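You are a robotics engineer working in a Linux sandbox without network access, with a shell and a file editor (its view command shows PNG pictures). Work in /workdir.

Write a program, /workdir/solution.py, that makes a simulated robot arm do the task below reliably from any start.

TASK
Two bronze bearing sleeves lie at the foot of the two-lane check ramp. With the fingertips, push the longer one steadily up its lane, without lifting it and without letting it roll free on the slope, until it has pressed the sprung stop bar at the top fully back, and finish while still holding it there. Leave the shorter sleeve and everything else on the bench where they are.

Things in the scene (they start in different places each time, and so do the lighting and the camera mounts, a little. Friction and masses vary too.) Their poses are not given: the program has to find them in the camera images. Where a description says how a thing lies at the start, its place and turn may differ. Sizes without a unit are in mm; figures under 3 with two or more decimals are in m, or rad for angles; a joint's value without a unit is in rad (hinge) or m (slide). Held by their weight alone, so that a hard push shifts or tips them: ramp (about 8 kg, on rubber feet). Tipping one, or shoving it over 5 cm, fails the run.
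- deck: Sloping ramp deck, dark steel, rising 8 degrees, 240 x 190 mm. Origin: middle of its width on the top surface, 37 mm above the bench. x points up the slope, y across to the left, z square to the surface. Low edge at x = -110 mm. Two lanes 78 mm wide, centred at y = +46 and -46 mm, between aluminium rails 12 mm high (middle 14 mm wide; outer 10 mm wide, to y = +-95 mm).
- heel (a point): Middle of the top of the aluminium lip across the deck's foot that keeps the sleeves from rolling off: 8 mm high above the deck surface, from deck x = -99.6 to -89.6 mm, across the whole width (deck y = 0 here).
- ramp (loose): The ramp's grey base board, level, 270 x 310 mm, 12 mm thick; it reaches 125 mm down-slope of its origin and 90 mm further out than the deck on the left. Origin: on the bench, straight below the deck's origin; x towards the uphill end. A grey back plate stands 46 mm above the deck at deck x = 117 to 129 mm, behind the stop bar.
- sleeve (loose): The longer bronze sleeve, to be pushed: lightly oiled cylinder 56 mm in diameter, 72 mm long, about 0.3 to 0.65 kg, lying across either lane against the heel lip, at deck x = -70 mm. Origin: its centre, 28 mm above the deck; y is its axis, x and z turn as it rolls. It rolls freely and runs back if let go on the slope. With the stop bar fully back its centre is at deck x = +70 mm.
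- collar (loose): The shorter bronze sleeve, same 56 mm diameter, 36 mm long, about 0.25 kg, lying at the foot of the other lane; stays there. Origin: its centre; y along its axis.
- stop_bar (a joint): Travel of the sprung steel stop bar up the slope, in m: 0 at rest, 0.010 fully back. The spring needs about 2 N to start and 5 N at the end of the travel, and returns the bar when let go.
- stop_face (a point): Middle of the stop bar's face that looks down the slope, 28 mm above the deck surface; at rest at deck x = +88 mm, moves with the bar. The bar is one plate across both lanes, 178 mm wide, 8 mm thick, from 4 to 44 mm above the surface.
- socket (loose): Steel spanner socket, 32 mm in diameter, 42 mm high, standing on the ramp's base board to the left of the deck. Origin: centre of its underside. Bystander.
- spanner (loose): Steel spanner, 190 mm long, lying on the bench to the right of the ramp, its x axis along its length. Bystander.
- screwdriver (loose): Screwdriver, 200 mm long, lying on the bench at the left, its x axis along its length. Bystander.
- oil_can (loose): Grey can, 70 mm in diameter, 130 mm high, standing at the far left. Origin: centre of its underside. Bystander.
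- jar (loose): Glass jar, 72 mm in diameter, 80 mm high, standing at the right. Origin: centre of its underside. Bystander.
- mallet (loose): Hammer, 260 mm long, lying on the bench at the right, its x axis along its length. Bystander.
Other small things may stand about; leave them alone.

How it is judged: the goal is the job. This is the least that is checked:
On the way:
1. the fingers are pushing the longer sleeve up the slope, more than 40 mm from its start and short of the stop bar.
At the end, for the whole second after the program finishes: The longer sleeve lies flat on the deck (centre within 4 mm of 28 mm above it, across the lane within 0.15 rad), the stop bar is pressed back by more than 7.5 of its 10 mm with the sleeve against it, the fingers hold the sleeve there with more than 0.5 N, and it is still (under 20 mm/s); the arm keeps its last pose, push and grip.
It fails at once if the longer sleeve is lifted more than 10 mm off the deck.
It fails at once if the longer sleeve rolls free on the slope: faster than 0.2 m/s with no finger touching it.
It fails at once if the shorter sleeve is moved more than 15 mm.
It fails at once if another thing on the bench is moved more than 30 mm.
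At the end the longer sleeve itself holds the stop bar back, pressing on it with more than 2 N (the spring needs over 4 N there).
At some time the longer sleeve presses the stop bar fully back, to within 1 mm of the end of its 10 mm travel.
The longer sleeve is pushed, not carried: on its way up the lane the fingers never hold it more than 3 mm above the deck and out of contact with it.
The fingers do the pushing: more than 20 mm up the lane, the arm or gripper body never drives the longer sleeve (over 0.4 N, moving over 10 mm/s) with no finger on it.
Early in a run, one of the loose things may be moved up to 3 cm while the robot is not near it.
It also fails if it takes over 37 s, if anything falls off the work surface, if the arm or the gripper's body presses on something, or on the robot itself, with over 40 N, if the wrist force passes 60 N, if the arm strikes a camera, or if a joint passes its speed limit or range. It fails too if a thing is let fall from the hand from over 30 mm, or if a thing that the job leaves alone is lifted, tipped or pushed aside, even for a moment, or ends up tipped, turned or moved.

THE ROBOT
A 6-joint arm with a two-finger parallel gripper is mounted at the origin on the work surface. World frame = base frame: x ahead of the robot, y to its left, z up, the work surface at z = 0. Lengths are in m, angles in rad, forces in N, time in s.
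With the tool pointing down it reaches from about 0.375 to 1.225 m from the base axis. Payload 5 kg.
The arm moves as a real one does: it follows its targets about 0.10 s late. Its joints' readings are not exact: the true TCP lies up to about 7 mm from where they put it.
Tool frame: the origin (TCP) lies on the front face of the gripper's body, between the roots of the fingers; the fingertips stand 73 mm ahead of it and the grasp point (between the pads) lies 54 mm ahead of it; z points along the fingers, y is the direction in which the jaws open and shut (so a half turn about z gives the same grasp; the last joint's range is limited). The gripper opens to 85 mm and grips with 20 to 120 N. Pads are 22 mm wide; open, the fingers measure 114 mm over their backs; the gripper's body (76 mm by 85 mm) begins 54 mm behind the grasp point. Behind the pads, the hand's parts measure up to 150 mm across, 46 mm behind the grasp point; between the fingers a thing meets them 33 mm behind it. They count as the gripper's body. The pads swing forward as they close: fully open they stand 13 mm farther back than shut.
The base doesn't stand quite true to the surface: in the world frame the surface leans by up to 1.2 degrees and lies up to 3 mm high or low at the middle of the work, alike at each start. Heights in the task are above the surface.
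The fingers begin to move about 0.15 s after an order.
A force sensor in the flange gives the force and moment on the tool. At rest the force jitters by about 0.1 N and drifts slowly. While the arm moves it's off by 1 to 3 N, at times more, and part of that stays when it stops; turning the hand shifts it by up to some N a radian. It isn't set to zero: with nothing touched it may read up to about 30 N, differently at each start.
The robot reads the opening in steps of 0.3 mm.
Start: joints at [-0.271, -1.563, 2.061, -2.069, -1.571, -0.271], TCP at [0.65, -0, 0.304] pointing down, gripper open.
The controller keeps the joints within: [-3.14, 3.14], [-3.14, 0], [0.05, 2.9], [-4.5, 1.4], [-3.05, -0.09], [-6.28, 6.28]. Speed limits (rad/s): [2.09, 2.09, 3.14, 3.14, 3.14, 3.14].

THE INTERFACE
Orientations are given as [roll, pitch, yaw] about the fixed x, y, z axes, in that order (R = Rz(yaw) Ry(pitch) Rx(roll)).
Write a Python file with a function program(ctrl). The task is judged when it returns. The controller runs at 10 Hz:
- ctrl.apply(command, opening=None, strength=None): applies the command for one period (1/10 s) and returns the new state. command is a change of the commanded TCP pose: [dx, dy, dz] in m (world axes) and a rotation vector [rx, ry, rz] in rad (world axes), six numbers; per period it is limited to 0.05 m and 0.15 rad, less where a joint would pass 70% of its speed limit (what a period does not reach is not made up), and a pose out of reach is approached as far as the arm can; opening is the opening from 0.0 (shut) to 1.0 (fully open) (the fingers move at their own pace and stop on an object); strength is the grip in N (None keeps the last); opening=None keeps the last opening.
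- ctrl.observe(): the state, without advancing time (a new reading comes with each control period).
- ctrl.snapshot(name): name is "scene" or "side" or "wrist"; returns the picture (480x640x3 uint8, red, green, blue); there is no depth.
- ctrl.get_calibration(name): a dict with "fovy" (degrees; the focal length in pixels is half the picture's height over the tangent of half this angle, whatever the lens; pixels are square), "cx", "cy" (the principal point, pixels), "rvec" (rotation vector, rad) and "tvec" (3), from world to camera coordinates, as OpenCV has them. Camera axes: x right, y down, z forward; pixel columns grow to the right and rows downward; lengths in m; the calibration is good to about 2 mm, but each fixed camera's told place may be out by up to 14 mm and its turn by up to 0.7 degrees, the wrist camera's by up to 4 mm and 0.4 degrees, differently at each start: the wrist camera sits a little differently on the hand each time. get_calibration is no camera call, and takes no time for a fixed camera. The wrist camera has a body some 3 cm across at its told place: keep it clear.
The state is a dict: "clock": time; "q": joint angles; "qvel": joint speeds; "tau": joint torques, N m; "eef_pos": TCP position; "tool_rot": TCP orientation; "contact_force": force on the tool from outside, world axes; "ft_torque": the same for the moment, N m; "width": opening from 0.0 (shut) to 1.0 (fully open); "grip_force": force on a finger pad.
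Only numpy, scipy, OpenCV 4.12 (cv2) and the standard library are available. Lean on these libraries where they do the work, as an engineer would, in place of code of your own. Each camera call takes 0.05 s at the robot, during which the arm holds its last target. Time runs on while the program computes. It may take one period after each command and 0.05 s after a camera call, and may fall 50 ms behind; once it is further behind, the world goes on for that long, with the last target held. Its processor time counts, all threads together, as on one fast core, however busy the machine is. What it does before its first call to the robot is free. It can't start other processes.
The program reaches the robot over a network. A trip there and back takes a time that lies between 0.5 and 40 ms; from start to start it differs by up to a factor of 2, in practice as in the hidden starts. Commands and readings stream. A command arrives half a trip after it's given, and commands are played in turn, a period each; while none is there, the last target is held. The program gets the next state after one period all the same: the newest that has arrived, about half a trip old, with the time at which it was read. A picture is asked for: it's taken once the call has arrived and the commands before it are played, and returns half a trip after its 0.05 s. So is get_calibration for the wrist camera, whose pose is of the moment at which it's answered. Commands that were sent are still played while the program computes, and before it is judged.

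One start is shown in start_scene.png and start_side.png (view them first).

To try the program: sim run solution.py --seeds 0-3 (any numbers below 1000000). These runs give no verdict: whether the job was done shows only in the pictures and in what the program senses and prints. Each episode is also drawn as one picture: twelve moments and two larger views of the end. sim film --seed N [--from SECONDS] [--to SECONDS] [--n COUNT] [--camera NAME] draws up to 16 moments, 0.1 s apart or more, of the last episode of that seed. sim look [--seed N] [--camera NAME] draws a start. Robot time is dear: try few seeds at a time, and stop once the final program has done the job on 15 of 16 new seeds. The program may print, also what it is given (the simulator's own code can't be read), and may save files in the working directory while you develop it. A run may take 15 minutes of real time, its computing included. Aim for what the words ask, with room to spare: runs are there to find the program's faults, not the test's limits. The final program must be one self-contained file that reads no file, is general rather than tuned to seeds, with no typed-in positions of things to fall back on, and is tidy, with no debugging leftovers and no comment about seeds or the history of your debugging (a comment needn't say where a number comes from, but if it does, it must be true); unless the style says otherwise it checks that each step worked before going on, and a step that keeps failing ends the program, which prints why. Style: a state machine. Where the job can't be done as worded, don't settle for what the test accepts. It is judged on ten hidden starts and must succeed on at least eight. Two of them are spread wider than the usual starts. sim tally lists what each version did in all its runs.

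View /workdir/start_scene.png

View /workdir/start_side.png

```bash
cd /workdir; ls -la; sim --help; sim run --help; sim look --help; sim film --help; nproc; python3 -V
```

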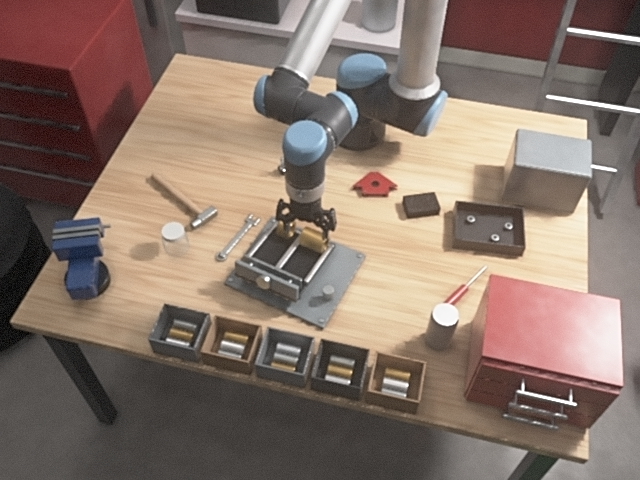

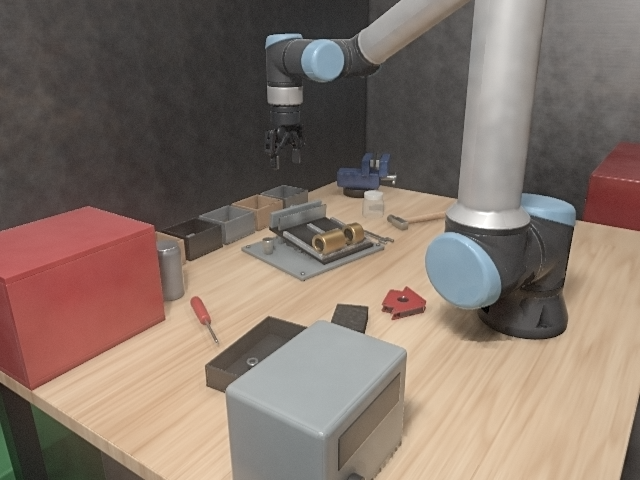

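```text
total 864
drwxr-xr-x  3 agent agent   4096 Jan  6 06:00 .
drwxr-xr-x 23 root  root    4096 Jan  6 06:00 ..
drwxr-xr-x  2 agent agent   4096 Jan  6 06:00 pics
-rw-r--r--  1 agent agent 474996 Jan  1  1970 start_scene.png
-rw-r--r--  1 agent agent 393264 Jan  1  1970 start_side.png
usage: sim [-h] {run,look,film,tally} ...

positional arguments:
  {run,look,film,tally}

options:
  -h, --help            show this help message and exit
usage: sim run [-h] [--seeds SEEDS] [--film] program

positional arguments:
  program

options:
  -h, --help     show this help message and exit
  --seeds SEEDS
  --film
usage: sim look [-h] [--seed SEED] [--camera CAMERA]

options:
  -h, --help       show this help message and exit
  --seed SEED
  --camera CAMERA
usage: sim film [-h] [--seed SEED] [--from START] [--to STOP] [--n N]
                [--camera CAMERA]

options:
  -h, --help       show this help message and exit
  --seed SEED
  --from START
  --to STOP
  --n N
  --camera CAMERA
4
Python 3.13.15
```

```bash
cd /workdir; for s in 0 1 2 3 4 5; do sim look --seed $s --camera wrist; sim look --seed $s --camera scene; done; ls pics; sim tally
```

```text
picture: /workdir/pics/look_1.png
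picture: /workdir/pics/look_2.png
picture: /workdir/pics/look_3.png
picture: /workdir/pics/look_4.png
picture: /workdir/pics/look_5.png
picture: /workdir/pics/look_6.png
picture: /workdir/pics/look_7.png
picture: /workdir/pics/look_8.png
picture: /workdir/pics/look_9.png
picture: /workdir/pics/look_10.png
picture: /workdir/pics/look_11.png
picture: /workdir/pics/look_12.png
look_1.png
look_10.png
look_11.png
look_12.png
look_2.png
look_3.png
look_4.png
look_5.png
look_6.png
look_7.png
look_8.png
look_9.png
no runs yet
```

```bash
cd /workdir; python3 -c "
import cv2,numpy as np
for k,n in((1,'w'),(2,'s')):
  im=[cv2.imread(f'pics/look_{k+2*i}.png') for i in range(6)]
  print(im[0].shape)
  cv2.imwrite(f'/tmp/{n}.png',np.vstack([np.hstack(im[:3]),np.hstack(im[3:])]))
"
```

View /tmp/w.png

View /tmp/s.png

```text
(480, 640, 3)
(480, 640, 3)
```

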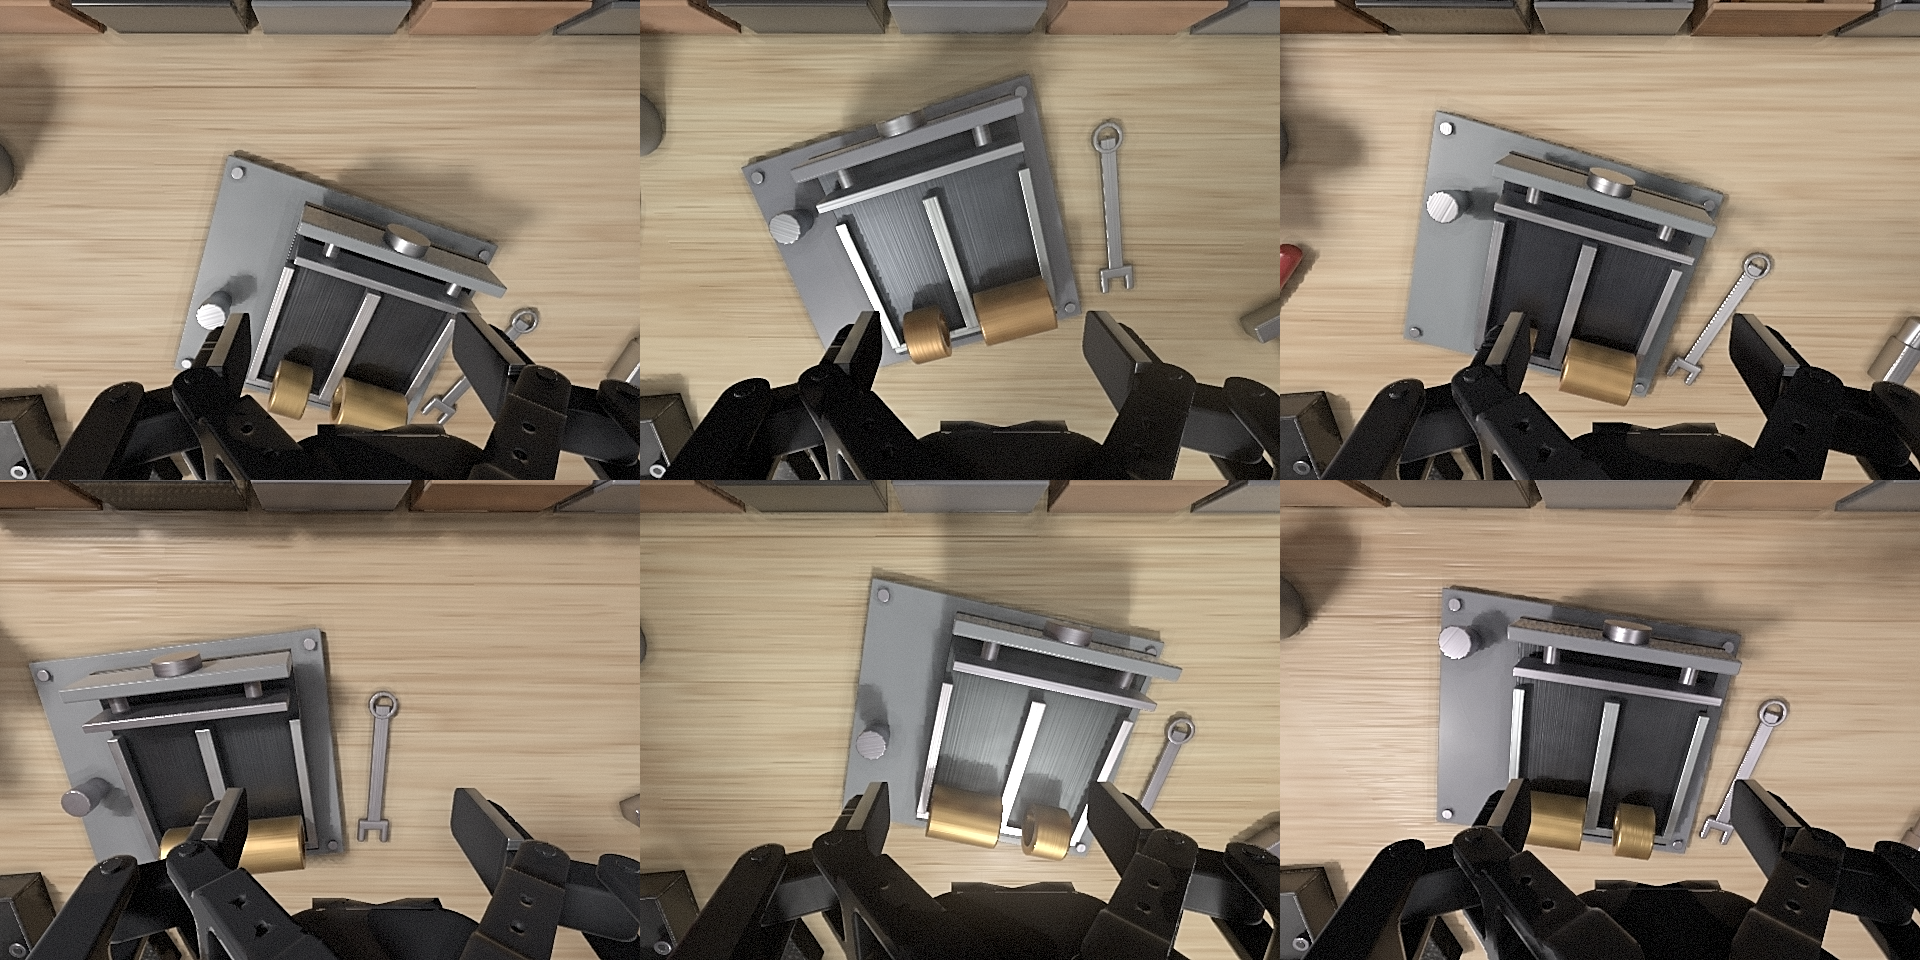

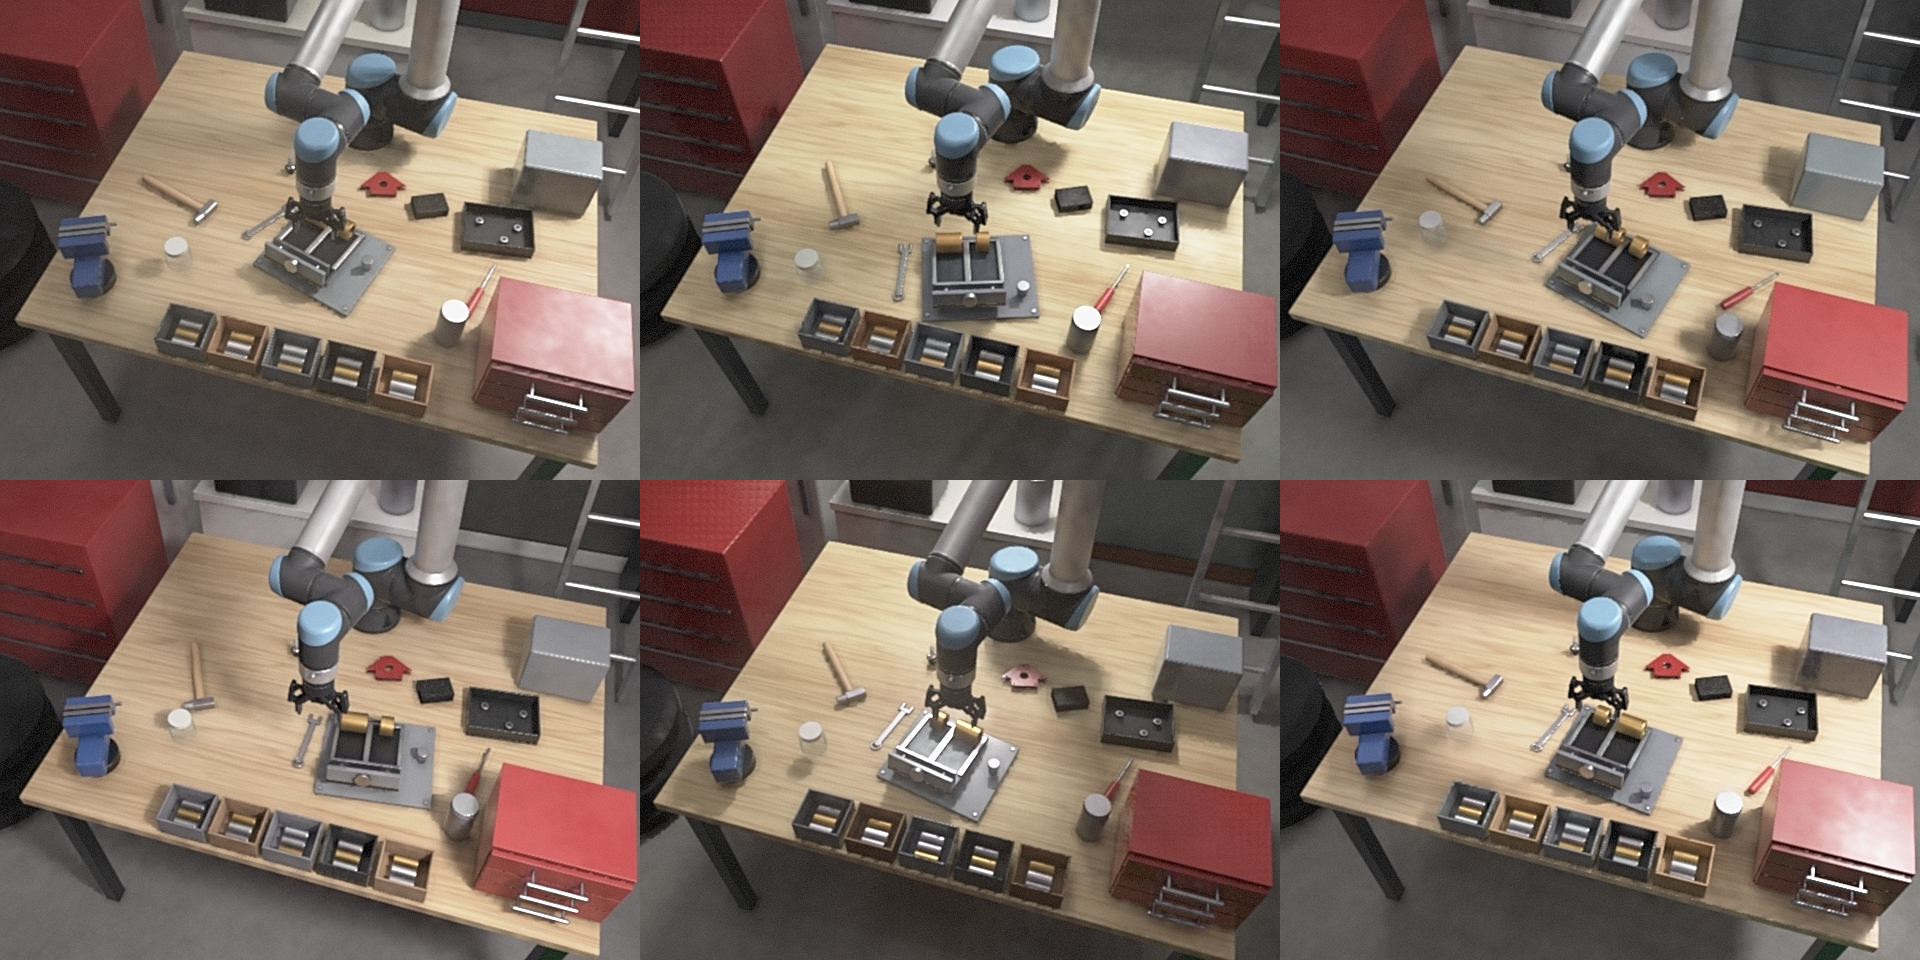

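```bash
cd /workdir; mkdir -p data; cat > collect.py <<'E'
import numpy as np, pickle, time, os
def program(ctrl):
    out=[]
    def snap(n='wrist'):
        s=ctrl.observe(); im=ctrl.snapshot(n); c=ctrl.get_calibration(n); out.append((n,im,c,s))
    def mv(d,n,op=None):
        for i in range(n): ctrl.apply(list(np.array(d)/n),opening=op)
        for i in range(5): ctrl.apply([0]*6,opening=op)
    snap();snap('scene');snap('side')
    print(out[0][2],out[0][3])
    mv([-0.09,0,0.03,0,0,0],8); snap()
    mv([0,0,-0.08,0,0,0],8,0.4); snap()
    print(out[-1][2],out[-1][3])
    pickle.dump(out,open('data/c_%d.pkl'%len(os.listdir('data')),'wb'))
E
sim run collect.py --seeds 0-5; ls data
```

```text
seed 0: ran (4.48 s)
  peaks (forces smoothed over 0.04 s; joint_speed as a share of its limit): {'wrist_N': 1.31, 'joint_speed': 0.12}
  printed:
    {'fovy': 69.60510433036542, 'cx': 314.736565553859, 'cy': 245.19145795909694, 'rvec': array([-2.0607168 ,  2.06045211,  0.31053041]), 'tvec': array([0.01258291, 0.58344845, 0.57093287])} {'clock': 0.0, 'q': array([-0.27100298, -1.56330144,  2.06120571, -2.06879891, -1.57079928,
           -0.27100778]), 'qvel': array([ 6.29600228e-04, -4.39240930e-04, -1.61673660e-03, -4.11978607e-04,
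           -1.99961619e-03,  3.33950208e-05]), 'tau': array([ 1.28949967e-02, -4.17302308e+01, -4.17596540e+01, -4.18926145e+00,
            9.52947901e-03,  1.79809453e-02]), 'eef_pos': array([ 6.50009510e-01, -7.10906528e-06,  3.03943368e-01]), 'tool_rot': array([ 3.14156349e+00, -9.39330816e-05,  4.80925952e-06]), 'contact_force': array([  3.7938995 ,   7.12999578, -11.93241615]), 'ft_torque': array([ 0.13168027, -0.09627306, -0.01505817]), 'grip_force': 0.0, 'width': 0.9995550351288055}
    {'fovy': 69.60510433036542, 'cx': 314.736565553859, 'cy': 245.19145795909694, 'rvec': array([-2.06071548,  2.06045121,  0.31053257]), 'tvec': array([0.01258672, 0.51217243, 0.49663734])} {'clock': 3.025, 'q': array([-0.31595161, -1.67021075,  2.26445247, -2.16512621, -1.57079446,
           -0.31595182]), 'qvel': array([-0.00028725, -0.00068612,  0.00049415,  0.00023389, -0.00085496,
           -0.00192868]), 'tau': array([-1.17006481e-01, -2.94375470e+01, -3.97069362e+01, -4.23170663e+00,
           -6.22953912e-03,  8.08918467e-02]), 'eef_pos': array([ 5.60011455e-01, -7.34483506e-06,  2.53942028e-01]), 'tool_rot': array([ 3.14156703e+00, -8.43771521e-05,  2.10272964e-07]), 'contact_force': array([  3.67756011,   7.24732596, -11.88432127]), 'ft_torque': array([ 0.13319391, -0.08645488, -0.01958668]), 'grip_force': 0.0, 'width': 0.3981967213114753}
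seed 1: ran (4.39 s)
  peaks (forces smoothed over 0.04 s; joint_speed as a share of its limit): {'wrist_N': 1.31, 'joint_speed': 0.12}
  printed:
    {'fovy': 69.60510433036542, 'cx': 314.736565553859, 'cy': 245.19145795909694, 'rvec': array([-2.06071667,  2.06045235,  0.31053004]), 'tvec': array([0.01258373, 0.58345024, 0.570927  ])} {'clock': 0.0, 'q': array([-0.27099936, -1.56329813,  2.06120067, -2.06880251, -1.57079826,
           -0.27099822]), 'qvel': array([-0.00035648,  0.00025588, -0.00140642,  0.00012214,  0.00074434,
            0.0012776 ]), 'tau': array([ 2.26142253e-02, -4.17890029e+01, -4.17374713e+01, -4.18260544e+00,
            5.90565046e-02,  4.17903971e-02]), 'eef_pos': array([ 6.50013096e-01, -5.52517068e-06,  3.03944859e-01]), 'tool_rot': array([ 3.14156305e+00, -9.93390578e-05, -1.13739455e-06]), 'contact_force': array([ 1.0170513 , -6.91265059, -3.08004895]), 'ft_torque': array([-0.01464976,  0.0480517 , -0.1039174 ]), 'grip_force': 0.0, 'width': 0.9995550351288055}
    {'fovy': 69.60510433036542, 'cx': 314.736565553859, 'cy': 245.19145795909694, 'rvec': array([-2.06071543,  2.06045098,  0.31053304]), 'tvec': array([0.01258767, 0.51217391, 0.49663133])} {'clock': 2.9583, 'q': array([-0.31595094, -1.67020709,  2.26445331, -2.16513059, -1.57079889,
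           -0.31594883]), 'qvel': array([ 0.00090856, -0.0005828 , -0.00135526, -0.00110138, -0.00040574,
           -0.0001531 ]), 'tau': array([ -0.12539017, -29.51013962, -39.6408448 ,  -4.10247259,
             0.04325026,   0.05157611]), 'eef_pos': array([ 5.60011885e-01, -8.12335402e-06,  2.53940110e-01]), 'tool_rot': array([ 3.14156286e+00, -8.28962461e-05, -2.11314008e-06]), 'contact_force': array([ 0.74952491, -6.5697858 , -2.8137225 ]), 'ft_torque': array([-0.01107671,  0.05025331, -0.09656272]), 'grip_force': 0.0, 'width': 0.3981967213114753}
seed 2: ran (4.38 s)
  peaks (forces smoothed over 0.04 s; joint_speed as a share of its limit): {'wrist_N': 1.31, 'joint_speed': 0.12}
  printed:
    {'fovy': 69.60510433036542, 'cx': 314.736565553859, 'cy': 245.19145795909694, 'rvec': array([-2.06071667,  2.06045235,  0.31053004]), 'tvec': array([0.01258666, 0.58345928, 0.57092105])} {'clock': 0.0, 'q': array([-0.27099449, -1.563298  ,  2.061203  , -2.06879925, -1.57080219,
           -0.27099532]), 'qvel': array([-5.34304010e-04, -6.34416863e-04,  7.18040839e-04,  6.95979971e-04,
            5.34021394e-05, -1.01511794e-03]), 'tau': array([ 1.30560059e-02, -4.18285102e+01, -4.17614055e+01, -4.19015494e+00,
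            1.35963122e-02, -3.22316743e-02]), 'eef_pos': array([ 6.50011101e-01, -2.69537430e-06,  3.03942944e-01]), 'tool_rot': array([ 3.14156079e+00, -9.27847886e-05,  8.27984991e-07]), 'contact_force': array([ -0.28510731,  -2.53925637, -10.27079274]), 'ft_torque': array([ 1.77151184e-01, -1.68295031e-02,  6.71916451e-05]), 'grip_force': 0.0, 'width': 0.9995550351288055}
    {'fovy': 69.60510433036542, 'cx': 314.736565553859, 'cy': 245.19145795909694, 'rvec': array([-2.06071543,  2.06045098,  0.31053304]), 'tvec': array([0.01259059, 0.51218296, 0.49662538])} {'clock': 2.9667, 'q': array([-0.31594925, -1.67021339,  2.26445172, -2.16512968, -1.57079639,
           -0.31595687]), 'qvel': array([-7.49897724e-04,  8.17784240e-04, -7.17050333e-04, -8.88331540e-04,
            3.18000080e-05,  2.43001928e-04]), 'tau': array([-1.24669988e-01, -2.94237646e+01, -3.96945124e+01, -4.14776812e+00,
            2.03813044e-02, -6.41463688e-02]), 'eef_pos': array([ 5.60012239e-01, -6.72061566e-06,  2.53944293e-01]), 'tool_rot': array([ 3.14156306e+00, -9.02968503e-05,  7.61945686e-06]), 'contact_force': array([-0.35095393, -2.90722678, -9.69261608]), 'ft_torque': array([ 0.16911616, -0.01852451, -0.00232023]), 'grip_force': 0.0, 'width': 0.3981967213114753}
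seed 3: ran (4.44 s)
  peaks (forces smoothed over 0.04 s; joint_speed as a share of its limit): {'wrist_N': 1.3, 'joint_speed': 0.12}
  printed:
    {'fovy': 69.60510433036542, 'cx': 314.736565553859, 'cy': 245.19145795909694, 'rvec': array([-2.06071706,  2.06045209,  0.31053031]), 'tvec': array([0.01258411, 0.58345231, 0.57093002])} {'clock': 0.0, 'q': array([-0.270998  , -1.56329865,  2.06119938, -2.06879966, -1.5707934 ,
           -0.27100013]), 'qvel': array([-7.69137328e-04,  7.16976770e-04, -3.26940092e-05,  9.79831259e-04,
           -1.09232624e-03, -6.80253327e-04]), 'tau': array([-2.44562612e-02, -4.18948863e+01, -4.17715027e+01, -4.13987208e+00,
            3.47460623e-02, -6.37415453e-03]), 'eef_pos': array([ 6.50013326e-01, -3.60796815e-06,  3.03945646e-01]), 'tool_rot': array([ 3.14156801e+00, -9.96412545e-05,  2.12702047e-06]), 'contact_force': array([3.40048792, 0.06935778, 0.47974017]), 'ft_torque': array([-0.00439387, -0.04652225,  0.00968141]), 'grip_force': 0.0, 'width': 0.9995550351288055}
    {'fovy': 69.60510433036542, 'cx': 314.736565553859, 'cy': 245.19145795909694, 'rvec': array([-2.0607156 ,  2.06045109,  0.31053265]), 'tvec': array([0.01258787, 0.51217617, 0.49663459])} {'clock': 3.0, 'q': array([-0.31595091, -1.67021007,  2.26445336, -2.16512706, -1.57079237,
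           -0.31595133]), 'qvel': array([-0.00037096,  0.00029717,  0.00045871, -0.00152235,  0.00020974,
            0.00091138]), 'tau': array([ -0.10797037, -29.43166257, -39.68099557,  -4.14274861,
             0.05920042,   0.09833086]), 'eef_pos': array([ 5.60011365e-01, -6.44354499e-06,  2.53941241e-01]), 'tool_rot': array([ 3.14156924e+00, -8.43430793e-05,  4.20055867e-07]), 'contact_force': array([ 2.92295251, -0.32887894,  0.29836208]), 'ft_torque': array([-0.00134539, -0.03722218, -0.00364779]), 'grip_force': 0.0, 'width': 0.3981967213114753}
seed 4: ran (4.48 s)
  peaks (forces smoothed over 0.04 s; joint_speed as a share of its limit): {'wrist_N': 1.31, 'joint_speed': 0.12}
  printed:
    {'fovy': 69.60510433036542, 'cx': 314.736565553859, 'cy': 245.19145795909694, 'rvec': array([-2.0607168 ,  2.06045211,  0.31053041]), 'tvec': array([0.01258324, 0.58344749, 0.57092595])} {'clock': 0.0, 'q': array([-0.27099851, -1.56329797,  2.06120197, -2.06879676, -1.57079751,
           -0.27100037]), 'qvel': array([-0.00023931,  0.00034218, -0.00059434, -0.00045501, -0.00146878,
            0.00037259]), 'tau': array([ 5.23968223e-03, -4.18632851e+01, -4.17717034e+01, -4.17238130e+00,
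           -2.64861555e-02, -2.44729407e-02]), 'eef_pos': array([ 6.50011338e-01, -4.31294352e-06,  3.03943263e-01]), 'tool_rot': array([ 3.14156570e+00, -9.25984624e-05,  1.86552773e-06]), 'contact_force': array([-8.55721177, -0.79123965, -2.54501192]), 'ft_torque': array([-0.00615657,  0.23612238, -0.04355996]), 'grip_force': 0.0, 'width': 0.9995550351288055}
    {'fovy': 69.60510433036542, 'cx': 314.736565553859, 'cy': 245.19145795909694, 'rvec': array([-2.06071548,  2.06045121,  0.31053257]), 'tvec': array([0.01258705, 0.51217146, 0.49663042])} {'clock': 3.025, 'q': array([-0.31594822, -1.67020745,  2.26445439, -2.16512622, -1.57079504,
           -0.31595213]), 'qvel': array([ 0.0007819 ,  0.00093612,  0.00017792, -0.00066536,  0.00031115,
           -0.00095994]), 'tau': array([-7.85153766e-02, -2.94831986e+01, -3.96025907e+01, -4.13591356e+00,
            1.77033380e-02,  2.98246237e-03]), 'eef_pos': array([ 5.60010668e-01, -5.32063049e-06,  2.53939134e-01]), 'tool_rot': array([ 3.14156810e+00, -7.92466603e-05,  3.90826744e-06]), 'contact_force': array([-8.42154899, -0.53762289, -2.17794659]), 'ft_torque': array([ 0.00352322,  0.24432922, -0.05173922]), 'grip_force': 0.0, 'width': 0.3981967213114753}
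seed 5: ran (4.48 s)
  peaks (forces smoothed over 0.04 s; joint_speed as a share of its limit): {'wrist_N': 1.31, 'joint_speed': 0.12}
  printed:
    {'fovy': 69.60510433036542, 'cx': 314.736565553859, 'cy': 245.19145795909694, 'rvec': array([-2.0607168 ,  2.06045211,  0.31053041]), 'tvec': array([0.01258622, 0.58345842, 0.57092496])} {'clock': 0.0, 'q': array([-0.27099773, -1.56330181,  2.06120103, -2.06880517, -1.57079682,
           -0.27100491]), 'qvel': array([ 3.04013075e-04,  1.50943301e-03, -8.83939185e-04, -1.09122361e-03,
           -3.71147984e-04,  1.09747612e-05]), 'tau': array([ 9.67295740e-03, -4.19454296e+01, -4.18165951e+01, -4.15172370e+00,
           -3.85154272e-02,  2.09193722e-02]), 'eef_pos': array([ 6.50013129e-01, -4.14860497e-06,  3.03947257e-01]), 'tool_rot': array([ 3.14156283e+00, -1.05485384e-04,  7.18819498e-06]), 'contact_force': array([ 1.56423552, -8.36179882, -1.65933664]), 'ft_torque': array([-0.57614947, -0.13696722,  0.14096804]), 'grip_force': 0.0, 'width': 0.9995550351288055}
    {'fovy': 69.60510433036542, 'cx': 314.736565553859, 'cy': 245.19145795909694, 'rvec': array([-2.06071548,  2.06045121,  0.31053257]), 'tvec': array([0.01259003, 0.5121824 , 0.49662943])} {'clock': 3.025, 'q': array([-0.31594152, -1.6702093 ,  2.2644502 , -2.16513256, -1.57079028,
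           -0.31594731]), 'qvel': array([ 2.03207750e-04, -1.72593078e-03, -5.05820663e-04, -5.59941631e-05,
            3.55653989e-04,  2.92815536e-04]), 'tau': array([-6.50185699e-02, -2.93905649e+01, -3.96569749e+01, -4.09827461e+00,
            2.76309966e-03, -1.47831838e-02]), 'eef_pos': array([ 5.60014306e-01, -1.66645878e-06,  2.53943366e-01]), 'tool_rot': array([ 3.14156878e+00, -9.24971953e-05,  5.79111321e-06]), 'contact_force': array([ 1.54101702, -8.5149152 , -1.31390857]), 'ft_torque': array([-0.57810186, -0.12938506,  0.14277724]), 'grip_force': 0.0, 'width': 0.3981967213114753}
seed 0 drawn, picture: /workdir/pics/film_6_0.png
seed 1 drawn, picture: /workdir/pics/film_6_1.png
seed 2 drawn, picture: /workdir/pics/film_6_2.png
seed 3 drawn, picture: /workdir/pics/film_6_3.png
seed 4 drawn, picture: /workdir/pics/film_6_4.png
seed 5 drawn, picture: /workdir/pics/film_6_5.png
6 run
c_0.pkl
c_1.pkl
c_2.pkl
c_3.pkl
c_4.pkl
c_5.pkl
```

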